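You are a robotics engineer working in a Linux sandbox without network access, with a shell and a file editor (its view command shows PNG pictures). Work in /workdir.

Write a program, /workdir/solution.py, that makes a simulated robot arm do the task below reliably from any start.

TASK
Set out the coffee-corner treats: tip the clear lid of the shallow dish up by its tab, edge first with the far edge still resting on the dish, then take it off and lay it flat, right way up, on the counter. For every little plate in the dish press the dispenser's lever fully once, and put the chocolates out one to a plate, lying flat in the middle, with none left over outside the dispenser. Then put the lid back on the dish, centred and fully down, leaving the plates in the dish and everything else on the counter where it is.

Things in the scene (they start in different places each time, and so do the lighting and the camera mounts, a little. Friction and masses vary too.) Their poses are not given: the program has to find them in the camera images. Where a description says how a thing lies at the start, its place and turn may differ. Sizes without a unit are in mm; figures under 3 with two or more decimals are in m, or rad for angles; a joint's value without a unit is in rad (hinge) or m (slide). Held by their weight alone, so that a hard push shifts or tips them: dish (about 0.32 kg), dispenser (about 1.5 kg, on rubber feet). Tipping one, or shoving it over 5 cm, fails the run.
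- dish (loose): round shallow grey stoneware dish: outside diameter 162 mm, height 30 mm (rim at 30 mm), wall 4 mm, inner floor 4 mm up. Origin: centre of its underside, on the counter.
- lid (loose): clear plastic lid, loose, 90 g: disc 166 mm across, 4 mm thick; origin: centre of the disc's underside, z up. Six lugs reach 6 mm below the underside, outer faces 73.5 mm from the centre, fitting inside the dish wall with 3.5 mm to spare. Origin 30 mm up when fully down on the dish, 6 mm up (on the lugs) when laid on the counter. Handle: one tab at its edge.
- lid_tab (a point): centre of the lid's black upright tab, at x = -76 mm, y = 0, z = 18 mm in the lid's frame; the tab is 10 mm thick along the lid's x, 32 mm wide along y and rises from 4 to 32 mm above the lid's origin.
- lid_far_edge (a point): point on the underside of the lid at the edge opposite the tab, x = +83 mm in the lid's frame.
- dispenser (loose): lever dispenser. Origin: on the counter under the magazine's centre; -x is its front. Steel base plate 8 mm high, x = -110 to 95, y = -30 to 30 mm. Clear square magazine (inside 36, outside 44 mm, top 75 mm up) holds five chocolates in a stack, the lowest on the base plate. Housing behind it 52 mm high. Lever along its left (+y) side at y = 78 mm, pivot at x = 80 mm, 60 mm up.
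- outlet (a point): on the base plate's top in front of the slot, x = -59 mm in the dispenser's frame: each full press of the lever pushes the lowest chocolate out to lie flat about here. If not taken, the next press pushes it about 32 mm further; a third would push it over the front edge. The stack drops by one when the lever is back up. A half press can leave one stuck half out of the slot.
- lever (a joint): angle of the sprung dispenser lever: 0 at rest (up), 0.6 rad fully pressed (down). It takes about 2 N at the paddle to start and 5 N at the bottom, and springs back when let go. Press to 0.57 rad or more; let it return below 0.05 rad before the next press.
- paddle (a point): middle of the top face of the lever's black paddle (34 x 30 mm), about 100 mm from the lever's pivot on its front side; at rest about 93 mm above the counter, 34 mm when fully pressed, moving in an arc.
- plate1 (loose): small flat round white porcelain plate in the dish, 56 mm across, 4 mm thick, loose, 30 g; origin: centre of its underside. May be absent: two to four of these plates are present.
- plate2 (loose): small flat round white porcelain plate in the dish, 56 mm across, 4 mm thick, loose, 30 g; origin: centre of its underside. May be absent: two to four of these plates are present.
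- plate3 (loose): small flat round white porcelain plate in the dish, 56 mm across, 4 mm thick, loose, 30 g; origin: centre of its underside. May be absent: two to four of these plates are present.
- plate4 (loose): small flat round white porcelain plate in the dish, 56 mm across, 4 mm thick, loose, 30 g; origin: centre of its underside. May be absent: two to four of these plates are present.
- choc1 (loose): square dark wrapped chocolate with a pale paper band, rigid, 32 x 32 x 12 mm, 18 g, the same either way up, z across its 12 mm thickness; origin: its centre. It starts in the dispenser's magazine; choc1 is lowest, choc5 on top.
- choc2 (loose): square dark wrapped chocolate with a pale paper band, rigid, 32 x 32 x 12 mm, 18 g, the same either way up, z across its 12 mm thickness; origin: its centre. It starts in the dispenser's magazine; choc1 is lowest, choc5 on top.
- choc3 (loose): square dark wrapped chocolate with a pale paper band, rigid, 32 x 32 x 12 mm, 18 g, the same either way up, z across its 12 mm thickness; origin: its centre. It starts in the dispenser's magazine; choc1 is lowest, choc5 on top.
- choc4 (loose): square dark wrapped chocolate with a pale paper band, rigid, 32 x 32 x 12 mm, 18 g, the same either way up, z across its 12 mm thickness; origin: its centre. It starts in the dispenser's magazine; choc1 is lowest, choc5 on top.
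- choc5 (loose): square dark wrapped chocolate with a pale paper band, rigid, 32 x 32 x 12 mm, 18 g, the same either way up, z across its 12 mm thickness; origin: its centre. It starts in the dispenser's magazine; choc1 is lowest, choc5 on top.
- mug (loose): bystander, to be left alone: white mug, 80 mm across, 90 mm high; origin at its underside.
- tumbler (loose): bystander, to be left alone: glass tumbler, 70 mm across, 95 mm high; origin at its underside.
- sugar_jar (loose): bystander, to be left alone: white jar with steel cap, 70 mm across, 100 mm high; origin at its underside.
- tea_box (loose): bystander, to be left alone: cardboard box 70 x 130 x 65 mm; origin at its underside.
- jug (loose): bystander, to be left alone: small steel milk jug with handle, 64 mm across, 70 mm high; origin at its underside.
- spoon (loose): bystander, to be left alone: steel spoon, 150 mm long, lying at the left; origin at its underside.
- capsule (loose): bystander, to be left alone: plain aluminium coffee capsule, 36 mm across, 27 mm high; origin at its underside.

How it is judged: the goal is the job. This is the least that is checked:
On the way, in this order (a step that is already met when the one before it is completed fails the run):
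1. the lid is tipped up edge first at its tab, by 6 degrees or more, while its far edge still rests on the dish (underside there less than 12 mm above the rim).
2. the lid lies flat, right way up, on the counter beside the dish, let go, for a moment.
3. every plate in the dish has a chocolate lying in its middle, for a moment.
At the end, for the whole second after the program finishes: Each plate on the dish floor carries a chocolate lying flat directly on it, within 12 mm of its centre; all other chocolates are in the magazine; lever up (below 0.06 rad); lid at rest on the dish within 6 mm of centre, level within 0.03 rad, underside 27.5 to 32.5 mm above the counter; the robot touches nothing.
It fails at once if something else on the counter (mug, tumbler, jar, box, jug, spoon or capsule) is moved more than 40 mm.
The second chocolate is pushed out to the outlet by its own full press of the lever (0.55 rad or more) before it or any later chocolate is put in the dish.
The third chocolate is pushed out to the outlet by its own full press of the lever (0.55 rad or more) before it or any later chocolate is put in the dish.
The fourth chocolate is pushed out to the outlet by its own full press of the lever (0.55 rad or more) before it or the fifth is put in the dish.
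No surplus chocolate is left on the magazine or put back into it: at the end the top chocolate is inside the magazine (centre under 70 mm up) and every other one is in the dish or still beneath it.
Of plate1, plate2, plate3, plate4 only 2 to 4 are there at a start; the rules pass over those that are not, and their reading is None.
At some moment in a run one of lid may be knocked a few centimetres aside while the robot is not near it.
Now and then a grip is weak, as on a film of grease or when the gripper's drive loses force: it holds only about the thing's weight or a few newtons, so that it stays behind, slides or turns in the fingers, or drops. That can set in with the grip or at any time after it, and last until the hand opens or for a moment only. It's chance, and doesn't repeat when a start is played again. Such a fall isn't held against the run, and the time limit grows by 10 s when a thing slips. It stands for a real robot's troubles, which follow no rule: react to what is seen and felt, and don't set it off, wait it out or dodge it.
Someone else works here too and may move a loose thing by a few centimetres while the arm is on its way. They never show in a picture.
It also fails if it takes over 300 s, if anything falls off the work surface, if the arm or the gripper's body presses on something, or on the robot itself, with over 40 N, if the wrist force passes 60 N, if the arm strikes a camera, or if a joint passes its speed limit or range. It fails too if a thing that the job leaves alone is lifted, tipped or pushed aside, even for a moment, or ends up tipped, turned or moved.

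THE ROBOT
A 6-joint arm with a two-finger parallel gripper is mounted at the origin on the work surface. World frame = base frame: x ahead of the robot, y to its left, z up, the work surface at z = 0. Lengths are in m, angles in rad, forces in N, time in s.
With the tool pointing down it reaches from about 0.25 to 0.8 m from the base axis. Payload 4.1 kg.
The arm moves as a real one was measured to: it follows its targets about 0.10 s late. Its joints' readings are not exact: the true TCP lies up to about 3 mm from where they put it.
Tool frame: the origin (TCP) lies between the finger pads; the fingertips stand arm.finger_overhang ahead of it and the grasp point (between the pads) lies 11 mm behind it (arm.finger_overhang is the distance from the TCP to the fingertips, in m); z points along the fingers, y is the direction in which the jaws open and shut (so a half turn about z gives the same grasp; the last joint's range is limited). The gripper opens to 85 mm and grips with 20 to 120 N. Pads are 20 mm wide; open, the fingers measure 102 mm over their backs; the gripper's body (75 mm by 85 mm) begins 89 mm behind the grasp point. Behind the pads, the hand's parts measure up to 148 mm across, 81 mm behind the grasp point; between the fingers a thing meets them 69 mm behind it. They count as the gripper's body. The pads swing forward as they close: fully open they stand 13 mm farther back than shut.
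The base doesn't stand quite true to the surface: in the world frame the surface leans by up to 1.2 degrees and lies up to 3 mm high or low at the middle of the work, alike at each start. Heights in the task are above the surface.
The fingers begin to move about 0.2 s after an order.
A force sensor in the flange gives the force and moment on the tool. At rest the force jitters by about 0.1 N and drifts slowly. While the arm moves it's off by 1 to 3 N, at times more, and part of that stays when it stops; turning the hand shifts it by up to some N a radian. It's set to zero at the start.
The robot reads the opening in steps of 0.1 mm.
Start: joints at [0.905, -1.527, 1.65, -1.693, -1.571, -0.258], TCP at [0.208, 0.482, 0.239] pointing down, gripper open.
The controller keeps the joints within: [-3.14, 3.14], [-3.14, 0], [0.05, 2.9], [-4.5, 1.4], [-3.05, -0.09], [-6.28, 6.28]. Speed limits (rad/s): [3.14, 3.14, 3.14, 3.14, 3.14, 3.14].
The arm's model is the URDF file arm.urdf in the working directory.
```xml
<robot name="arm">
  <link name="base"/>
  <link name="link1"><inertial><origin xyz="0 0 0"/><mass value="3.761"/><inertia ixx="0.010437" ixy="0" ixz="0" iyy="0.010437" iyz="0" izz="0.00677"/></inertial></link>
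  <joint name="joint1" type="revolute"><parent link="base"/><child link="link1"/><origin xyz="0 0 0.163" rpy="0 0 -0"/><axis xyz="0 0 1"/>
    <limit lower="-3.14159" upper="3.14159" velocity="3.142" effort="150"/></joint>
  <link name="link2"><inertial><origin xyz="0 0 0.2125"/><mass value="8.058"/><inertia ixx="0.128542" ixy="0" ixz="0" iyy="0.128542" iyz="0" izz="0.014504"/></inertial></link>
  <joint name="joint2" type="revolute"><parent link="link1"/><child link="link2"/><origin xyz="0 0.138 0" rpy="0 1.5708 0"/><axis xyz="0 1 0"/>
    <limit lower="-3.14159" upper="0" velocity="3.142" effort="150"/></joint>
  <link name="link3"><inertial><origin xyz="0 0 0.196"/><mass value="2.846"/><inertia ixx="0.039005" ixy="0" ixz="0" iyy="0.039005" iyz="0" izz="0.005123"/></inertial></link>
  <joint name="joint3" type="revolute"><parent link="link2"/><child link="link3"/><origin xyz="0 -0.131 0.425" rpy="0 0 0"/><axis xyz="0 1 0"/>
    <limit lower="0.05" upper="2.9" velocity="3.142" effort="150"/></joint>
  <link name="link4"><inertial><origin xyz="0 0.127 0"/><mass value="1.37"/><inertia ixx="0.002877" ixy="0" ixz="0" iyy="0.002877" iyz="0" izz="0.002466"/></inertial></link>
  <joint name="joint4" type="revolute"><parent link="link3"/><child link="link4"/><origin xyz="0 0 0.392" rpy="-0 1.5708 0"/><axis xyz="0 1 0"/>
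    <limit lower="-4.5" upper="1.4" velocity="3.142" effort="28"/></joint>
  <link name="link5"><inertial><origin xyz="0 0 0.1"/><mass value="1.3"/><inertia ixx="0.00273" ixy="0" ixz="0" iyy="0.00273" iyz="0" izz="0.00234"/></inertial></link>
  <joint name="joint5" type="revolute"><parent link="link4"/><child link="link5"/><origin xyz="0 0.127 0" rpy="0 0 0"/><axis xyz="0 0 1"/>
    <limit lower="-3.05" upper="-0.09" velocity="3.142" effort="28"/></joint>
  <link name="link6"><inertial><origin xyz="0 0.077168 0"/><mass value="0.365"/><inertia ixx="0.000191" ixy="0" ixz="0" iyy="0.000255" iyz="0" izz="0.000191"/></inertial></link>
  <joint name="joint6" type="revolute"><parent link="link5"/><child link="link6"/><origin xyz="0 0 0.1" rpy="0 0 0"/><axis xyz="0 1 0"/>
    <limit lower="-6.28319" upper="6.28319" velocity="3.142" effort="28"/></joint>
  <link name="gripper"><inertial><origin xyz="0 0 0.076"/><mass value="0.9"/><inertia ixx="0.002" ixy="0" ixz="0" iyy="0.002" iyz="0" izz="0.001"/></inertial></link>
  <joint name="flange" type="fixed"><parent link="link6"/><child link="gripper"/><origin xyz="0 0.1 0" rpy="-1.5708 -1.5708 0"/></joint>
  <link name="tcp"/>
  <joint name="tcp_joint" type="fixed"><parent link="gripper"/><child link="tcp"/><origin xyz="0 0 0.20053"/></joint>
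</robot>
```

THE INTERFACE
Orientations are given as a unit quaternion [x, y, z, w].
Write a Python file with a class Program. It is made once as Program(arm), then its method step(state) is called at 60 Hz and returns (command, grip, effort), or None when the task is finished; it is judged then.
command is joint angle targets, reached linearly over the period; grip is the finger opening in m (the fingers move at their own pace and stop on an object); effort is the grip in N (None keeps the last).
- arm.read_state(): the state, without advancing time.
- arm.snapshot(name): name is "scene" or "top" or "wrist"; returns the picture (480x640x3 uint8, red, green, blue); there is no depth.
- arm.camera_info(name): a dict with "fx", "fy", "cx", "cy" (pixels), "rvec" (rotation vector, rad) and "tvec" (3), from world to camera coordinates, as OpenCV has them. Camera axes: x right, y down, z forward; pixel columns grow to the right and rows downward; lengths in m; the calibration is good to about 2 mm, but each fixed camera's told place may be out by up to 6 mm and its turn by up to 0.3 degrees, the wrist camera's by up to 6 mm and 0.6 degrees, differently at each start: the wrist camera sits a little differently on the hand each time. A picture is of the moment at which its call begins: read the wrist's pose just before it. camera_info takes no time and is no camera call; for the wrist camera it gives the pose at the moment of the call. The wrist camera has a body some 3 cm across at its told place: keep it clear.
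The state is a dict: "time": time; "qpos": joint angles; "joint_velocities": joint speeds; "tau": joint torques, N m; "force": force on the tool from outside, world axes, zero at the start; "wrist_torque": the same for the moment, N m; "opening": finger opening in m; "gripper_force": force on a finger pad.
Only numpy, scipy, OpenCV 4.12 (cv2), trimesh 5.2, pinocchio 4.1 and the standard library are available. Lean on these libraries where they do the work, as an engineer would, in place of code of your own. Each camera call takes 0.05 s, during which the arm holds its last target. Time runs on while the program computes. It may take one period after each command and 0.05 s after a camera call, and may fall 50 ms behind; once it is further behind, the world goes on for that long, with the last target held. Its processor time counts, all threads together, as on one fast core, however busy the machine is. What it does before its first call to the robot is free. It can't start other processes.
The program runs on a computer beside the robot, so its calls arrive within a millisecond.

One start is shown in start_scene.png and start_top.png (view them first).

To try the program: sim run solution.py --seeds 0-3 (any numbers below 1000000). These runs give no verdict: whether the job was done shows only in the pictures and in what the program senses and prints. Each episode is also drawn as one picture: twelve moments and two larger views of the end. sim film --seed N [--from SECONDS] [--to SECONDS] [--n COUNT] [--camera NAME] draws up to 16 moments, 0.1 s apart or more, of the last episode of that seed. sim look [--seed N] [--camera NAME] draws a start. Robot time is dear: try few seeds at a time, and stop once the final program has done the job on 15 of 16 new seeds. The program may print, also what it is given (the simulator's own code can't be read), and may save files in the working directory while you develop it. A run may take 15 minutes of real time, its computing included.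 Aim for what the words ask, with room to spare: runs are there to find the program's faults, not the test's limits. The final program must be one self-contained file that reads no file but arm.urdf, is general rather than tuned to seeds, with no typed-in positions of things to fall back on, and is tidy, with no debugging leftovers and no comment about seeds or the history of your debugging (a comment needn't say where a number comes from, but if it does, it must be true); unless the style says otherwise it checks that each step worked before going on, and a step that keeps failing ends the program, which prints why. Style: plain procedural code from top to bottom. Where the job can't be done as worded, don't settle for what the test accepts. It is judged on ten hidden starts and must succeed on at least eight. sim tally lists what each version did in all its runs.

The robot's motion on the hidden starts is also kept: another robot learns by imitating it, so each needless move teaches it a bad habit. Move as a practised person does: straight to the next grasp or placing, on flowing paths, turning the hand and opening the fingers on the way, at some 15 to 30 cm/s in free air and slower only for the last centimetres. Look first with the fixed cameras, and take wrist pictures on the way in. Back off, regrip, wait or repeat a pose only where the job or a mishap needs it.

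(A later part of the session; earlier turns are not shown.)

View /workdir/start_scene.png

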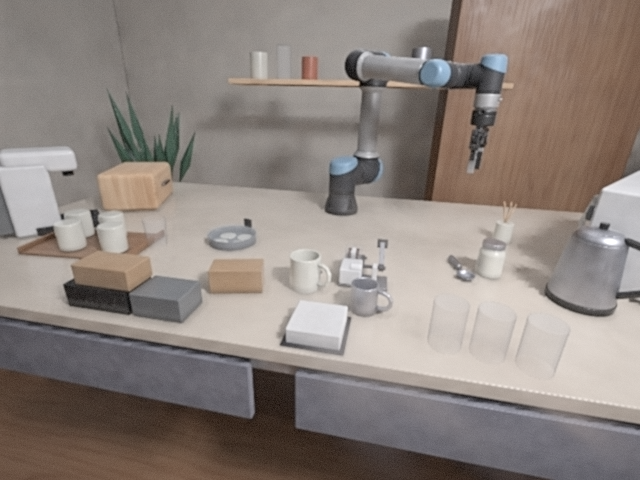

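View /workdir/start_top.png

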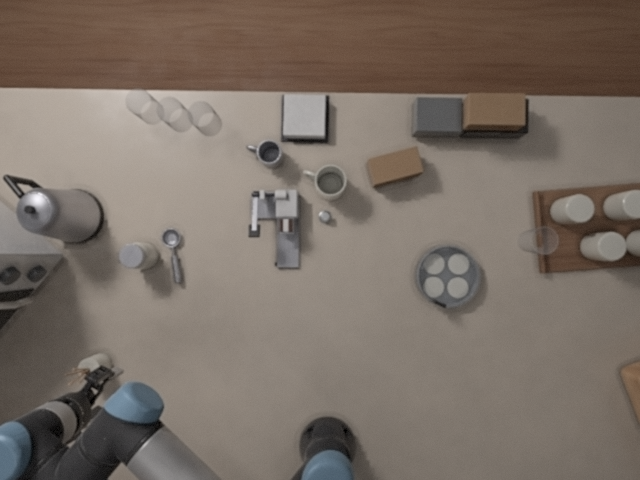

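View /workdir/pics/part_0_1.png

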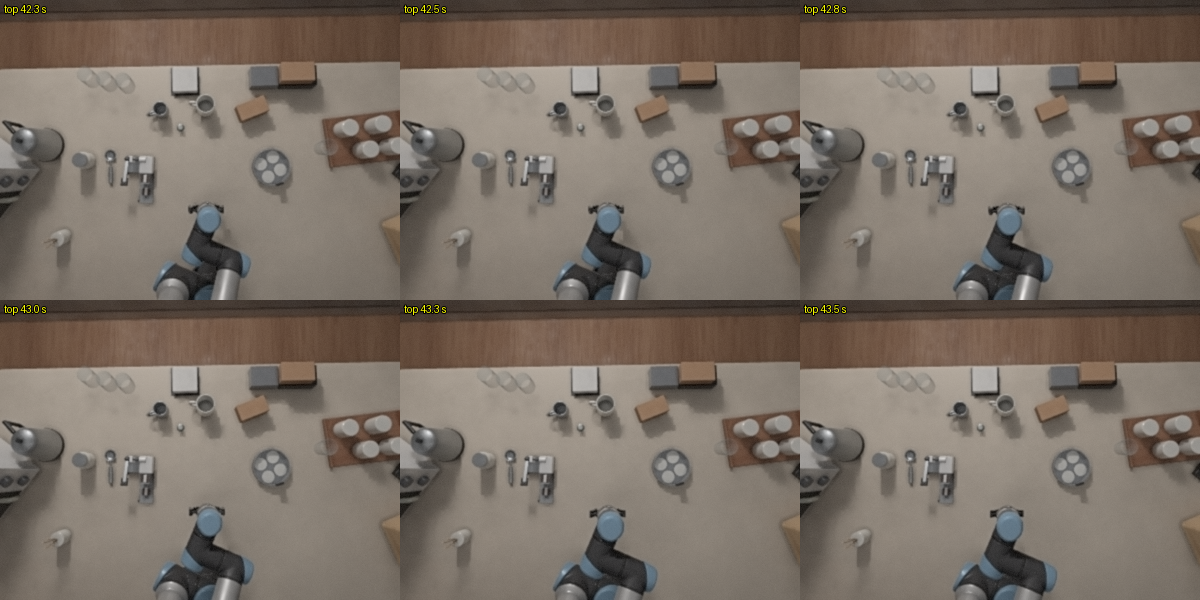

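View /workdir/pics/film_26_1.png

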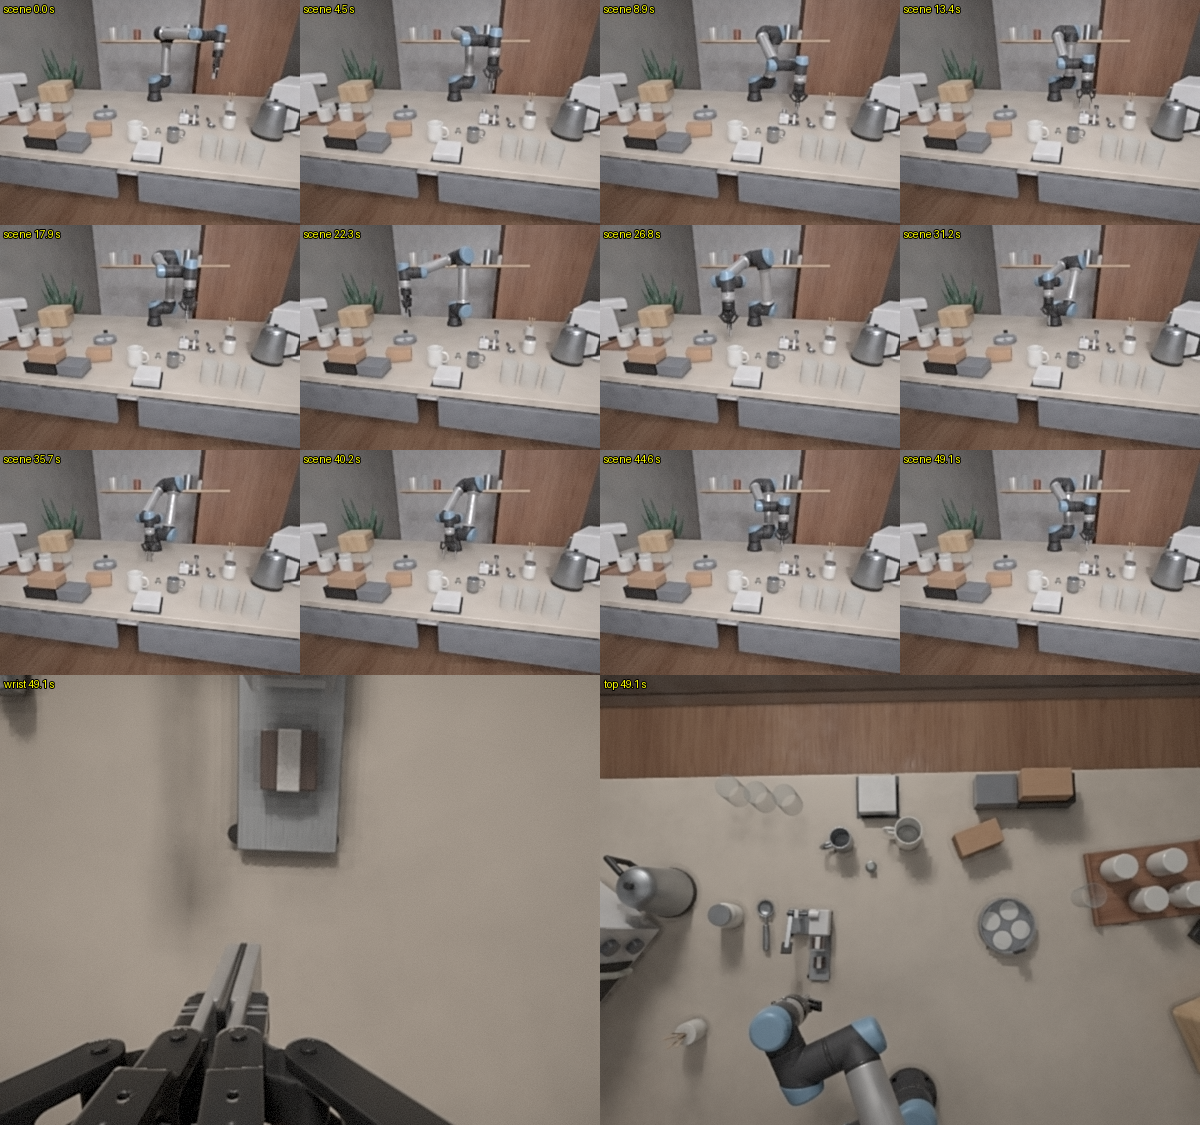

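```bash
cd /workdir/dev; python3 -c "
from common import *
a=np.mean([S[0]['wrist'][0]],0).astype('u1')
def z(im,x,y,w,h,k): return cv2.resize(im[y:y+h,x:x+w],None,fx=k,fy=k,interpolation=cv2.INTER_CUBIC)
g=lambda im:np.clip(im*1.5,0,255).astype('u1')
save('m.png',np.vstack([np.hstack([g(z(S[i]['wrist'][0],0,270,200,200,4)),g(z(S[i]['wrist'][0],340,270,200,200,4))]) for i in (1,4)]))
"
```

View /workdir/pics/m.png

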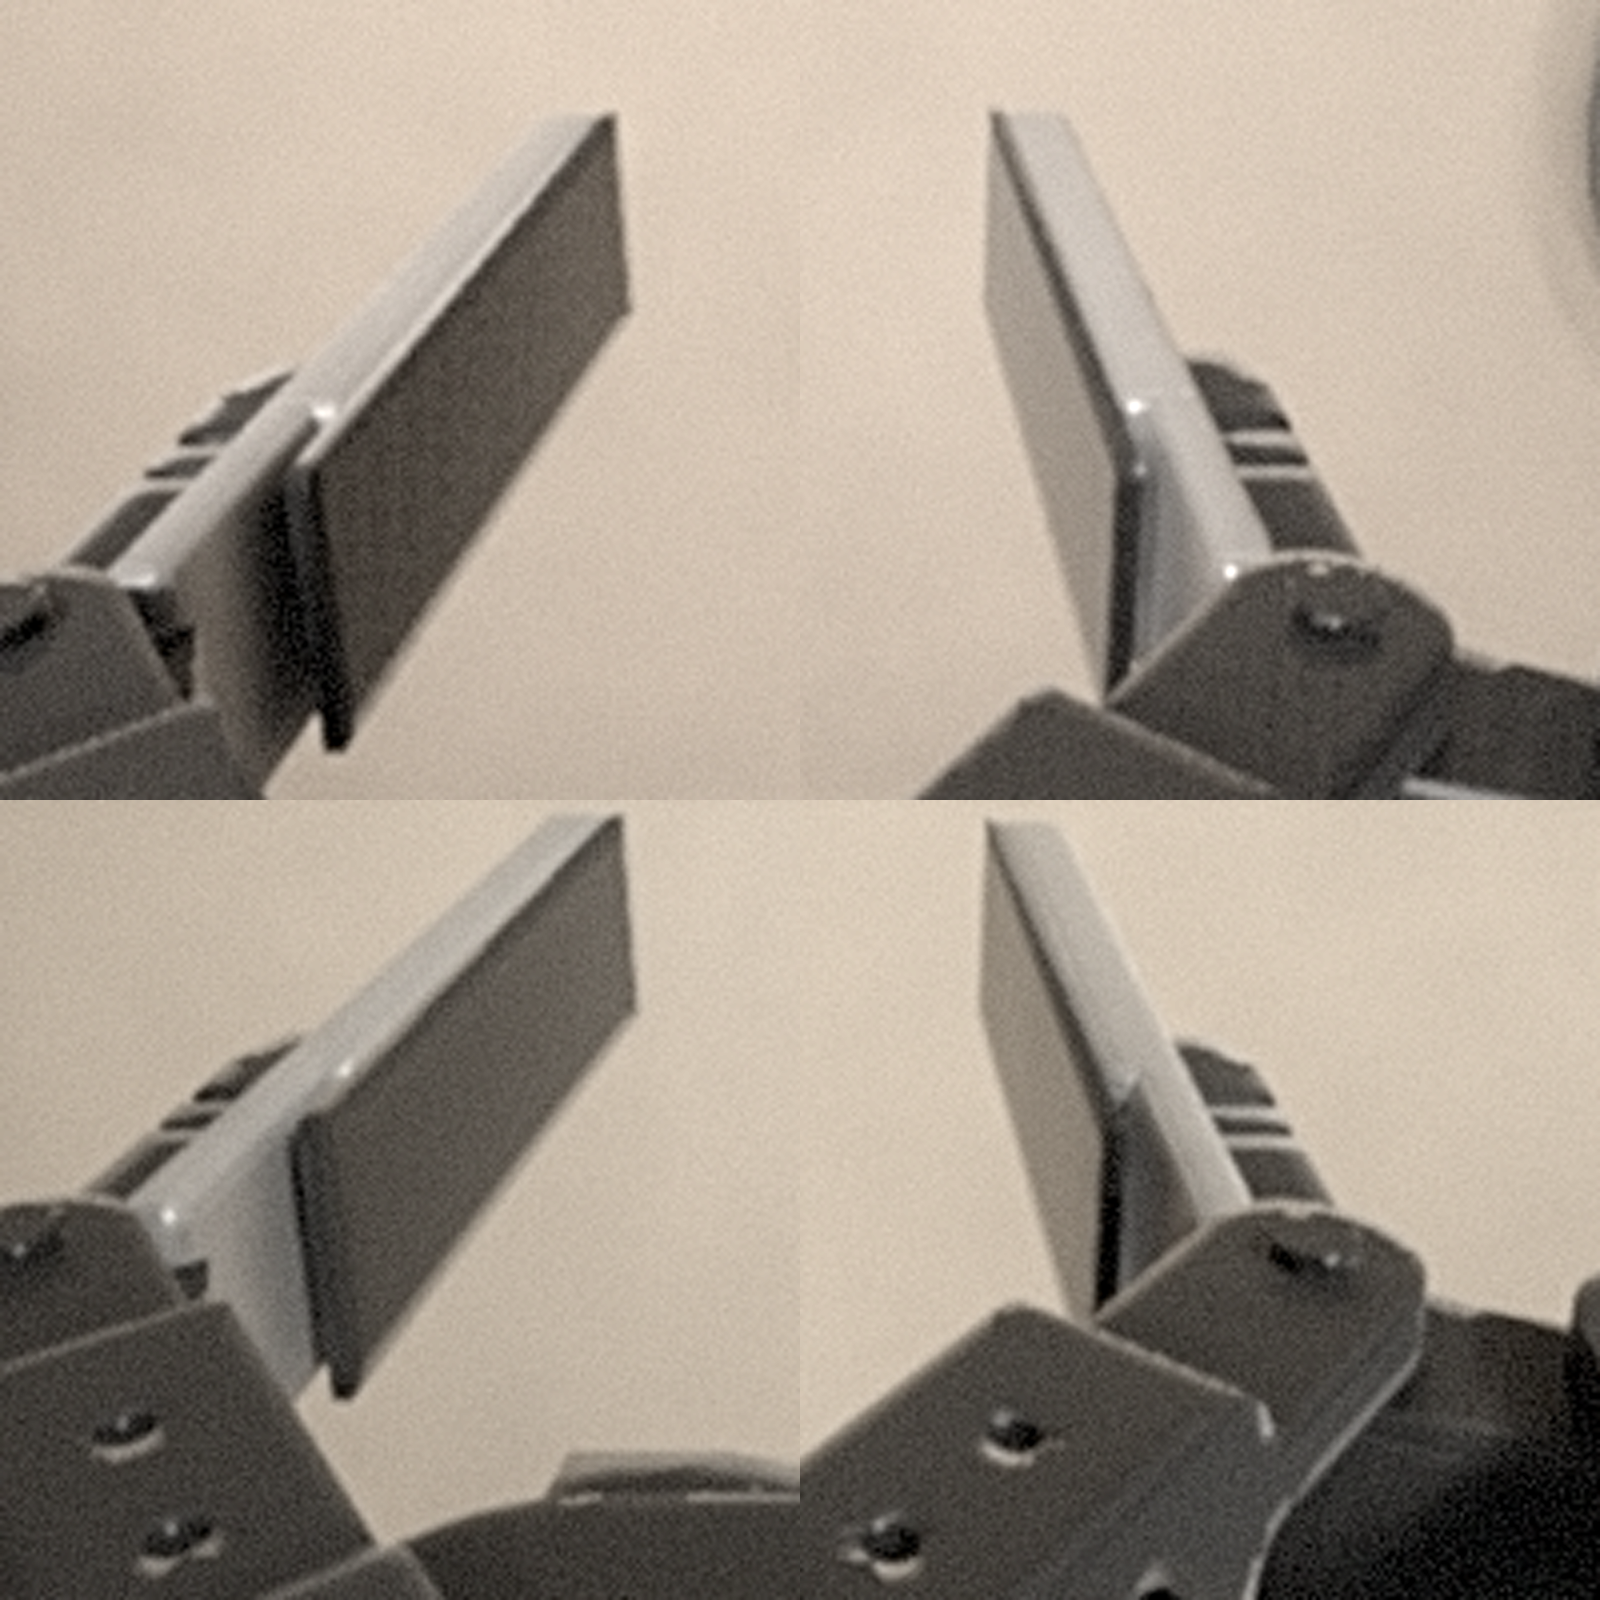

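```bash
cd /workdir/dev; cat > vis.py <<'E'
from common import *
from base import fk
from types import SimpleNamespace as NS
from scipy.spatial.transform import Rotation
from itertools import product
def frame(p):
    T=np.eye(4);T[:3,:3]=Rotation.from_euler('xyz',p[3:]).as_matrix();T[:3,3]=p[:3];return T
def apply(T,P): return P@T[:3,:3].T+T[:3,3]
def box(x,y,z): return np.array(list(product(x,y,z)))*1e-3
def drum(r,zs,n=32):
    a=np.arange(n)*2*np.pi/n
    return np.vstack([np.c_[r*np.cos(a),r*np.sin(a),a*0+z] for z in zs])*1e-3
def mkview(im,ci):
    T=np.eye(4);T[:3,:3]=cv2.Rodrigues(np.array(ci['rvec']))[0];T[:3,3]=ci['tvec']
    f=np.log(cv2.GaussianBlur(im.astype('f'),(0,0),.8)+8)
    return NS(im=im,T=T,f=np.array([ci['fx'],ci['fy']]),c=np.array([ci['cx'],ci['cy']]),light=f[...,1].copy(),cool=cv2.GaussianBlur(f[...,2]-f[...,0],(0,0),1),red=f[...,0]-f[...,1],seen=np.ones(im.shape[:2],'f'))
def project(v,P):
    C=apply(v.T,P);return C[...,:2]/C[...,2:]*v.f+v.c
def sample(F,px): return cv2.remap(F,px.astype('f'),None,cv2.INTER_LINEAR)
def outline(v,solids,pose,gap=5):
    pts,nor=[],[]
    for s in solids:
        px=project(v,apply(frame(pose),s));h=cv2.convexHull(px.astype('f'),returnPoints=False)[:,0]
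        for a,b in zip(h,np.roll(h,-1)):
            d=px[b]-px[a];L=np.hypot(*d);n=max(1,int(L/gap));u=(np.arange(n)[:,None]+.5)/n
            pts.append(s[a]+u*(s[b]-s[a]));nor.append(np.tile([d[1]/L,-d[0]/L],(n,1)))
    return np.vstack(pts),np.vstack(nor)
def edges(v,F,px,nor,reach):
    line=px[:,None]+nor[:,None]*np.arange(-reach-2,reach+3)[:,None]
    pr=sample(F,line);sl=pr[:,:-2]-pr[:,2:];k=sl[:,1:-1].argmax(1)+1;i=np.arange(len(k))
    a,b,c=sl[i,k-1],sl[i,k],sl[i,k+1]
    return k-reach-1+np.clip((a-c)/(2*np.minimum(a-2*b+c,-1e-6)),-.5,.5),b,sample(v.seen,line).min(1)>.99
def fit(v,F,solids,pose,spread,reaches,con,dbg=None):
    g=np.array(pose,float);pose=g.copy();spread=np.array(spread)
    for reach in reaches:
        pts,nor=outline(v,solids,pose);px=project(v,apply(frame(pose),pts))
        sh,st,seen=edges(v,F,px,nor,reach);ok=seen&(st>con)
        J=np.stack([((project(v,apply(frame(pose+d*.01),pts))-px)*nor).sum(1)*100 for d in np.diag(spread)],1)
        cur=(pose-g)/np.maximum(spread,1e-9);step=np.zeros(6)
        for sc in np.geomspace(reach/2,max(.5,reach/8),4):
            w=ok/(1+((sh-J@step)/sc)**2)**2
            step=np.linalg.solve(J.T@(J*w[:,None])+np.eye(6),J.T@(w*sh)-cur)
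        pose=pose+step*spread
    r=sh-J@step;inl=ok&(abs(r)<1)
    if dbg is not None: dbg.append((px+nor*(J@step)[:,None],px+nor*sh[:,None],inl,pts,nor))
    return pose,inl.sum()/max(1,seen.sum()),np.sqrt((r[inl]**2).mean())
def draw(im,dbg,k=2):
    o=cv2.resize(im,None,fx=k,fy=k,interpolation=cv2.INTER_CUBIC)
    for m,e,inl,*_ in dbg:
        for a,b,i in zip(m,e,inl):
            cv2.circle(o,tuple(((a+.5)*k-.5).round().astype(int)),1,(0,255,0) if i else (255,0,0),-1)
    return o
def pads(g=42.68,w=11,tip=-5,t=1.3,L=37.5): return [box((-w,w),(s*g,s*(g+t)),(tip-L,tip)) for s in (-1,1)]
def calib(im,ci,q,dbg=None,**k):
    v=mkview(im,ci);C=v.T@fk(q);v.T=np.eye(4)
    return fit(v,-v.light,[apply(C,p) for p in pads(**k)],np.zeros(6),[.003]*3+[.005]*3,(24,16,8,4,2,2),.05,dbg)
if __name__=='__main__':
    out=[];P=[]
    for s in S:
        dbg=[];r=calib(*s['wrist'],s['state']['qpos'],dbg);print(r[0][:3]*1e3,np.degrees(r[0][3:]),r[1:]);P.append(r[0])
        out.append(draw(s['wrist'][0],dbg)[520:,:1000])
    print(np.mean(P,0),np.std(P,0))
    save('m.png',mosaic(out[:6],2))
E
python3 vis.py
```

View /workdir/pics/m.png

```text
[ 0.0424 -3.5036 -1.3685] [ 0.0859 -0.0754  0.0506] (np.float64(0.26881720430107525), np.float64(0.1899435736579764))
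[ 1.8938  2.6843 -5.1015] [-0.0939 -0.1273 -0.1969] (np.float64(0.4639175257731959), np.float64(0.35143612089465837))
[ 0.6697  2.8209 -1.9753] [-0.0922  0.1204  0.1644] (np.float64(0.45263157894736844), np.float64(0.2315561639746588))
[ 0.4313 -0.3672 -6.668 ] [-0.0454 -0.1339 -0.0859] (np.float64(0.4639175257731959), np.float64(0.23031232399829873))
[ 2.2671 -2.1113 -4.0421] [ 0.0761 -0.0497 -0.1354] (np.float64(0.3645833333333333), np.float64(0.3391919479308258))
[0.482  1.092  0.7582] [ 0.0039 -0.1251 -0.1096] (np.float64(0.40860215053763443), np.float64(0.29195877806909476))
[ 2.1731  0.2267 -8.3512] [-0.0861 -0.1208 -0.2333] (np.float64(0.46938775510204084), np.float64(0.3233919834710126))
[-1.083   3.8751 -4.2779] [-0.0585 -0.1247 -0.0632] (np.float64(0.41836734693877553), np.float64(0.2954854153055802))
[-2.2481  0.7602 -4.3469] [-0.0772  0.0911  0.2058] (np.float64(0.4536082474226804), np.float64(0.4134978426320963))
[ 2.2632 -0.4236 -5.5512] [-0.0194  0.0674 -0.0396] (np.float64(0.4742268041237113), np.float64(0.1949018329639808))
[-0.8139  0.4636 -8.1222] [-0.0447 -0.1376 -0.0422] (np.float64(0.29591836734693877), np.float64(0.2634917462968318))
[ 1.3836  2.9735 -0.5596] [-0.0991  0.2177  0.1251] (np.float64(0.46808510638297873), np.float64(0.2669066472848734))
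[-0.4891  2.0635 -7.6038] [-0.0652 -0.0652  0.0181] (np.float64(0.40816326530612246), np.float64(0.4641928744095182))
[ 3.0838  3.0526 -5.4971] [-0.074   0.0301 -0.1133] (np.float64(0.36082474226804123), np.float64(0.41030041158176417))
[ 1.4535  1.7257 -4.3749] [-0.0866 -0.0805 -0.1126] (np.float64(0.4742268041237113), np.float64(0.23716195694702705))
[-1.3091 -2.0728 -0.882 ] [ 0.0486 -0.061   0.0176] (np.float64(0.14130434782608695), np.float64(0.16674968397475468))
[-0.9713  2.8018 -6.1952] [-0.1251  0.0278  0.1056] (np.float64(0.4897959183673469), np.float64(0.269579906960698))
[ 0.254  -0.0018 -8.6078] [ 0.009  -0.1959 -0.1857] (np.float64(0.37755102040816324), np.float64(0.339893491092196))
[ 0.7676  3.3204 -7.1796] [-0.1084  0.0357  0.057 ] (np.float64(0.47474747474747475), np.float64(0.2370112373482048))
[ 0.1013  2.7586 -9.8361] [-0.0829 -0.198  -0.129 ] (np.float64(0.31683168316831684), np.float64(0.4927020895128875))
[ 0.5332  1.4588 -4.6496] [-0.0126 -0.0266 -0.028 ] (np.float64(0.4329896907216495), np.float64(0.3264327841309918))
[ 0.3117 -0.2555 -6.4389] [-0.0654 -0.0644 -0.0897] (np.float64(0.4742268041237113), np.float64(0.2502654524547074))
[ 1.0396  0.7358 -1.6942] [-0.0192 -0.0292 -0.123 ] (np.float64(0.44680851063829785), np.float64(0.26911485988545897))
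[ 0.3171  1.7322 -8.1601] [-0.1057  0.1128  0.0935] (np.float64(0.46464646464646464), np.float64(0.25729860403822036))
[ 0.0005  0.0011 -0.005  -0.0008 -0.0007 -0.0006] [0.0013 0.0019 0.0028 0.001  0.0018 0.002 ]
```

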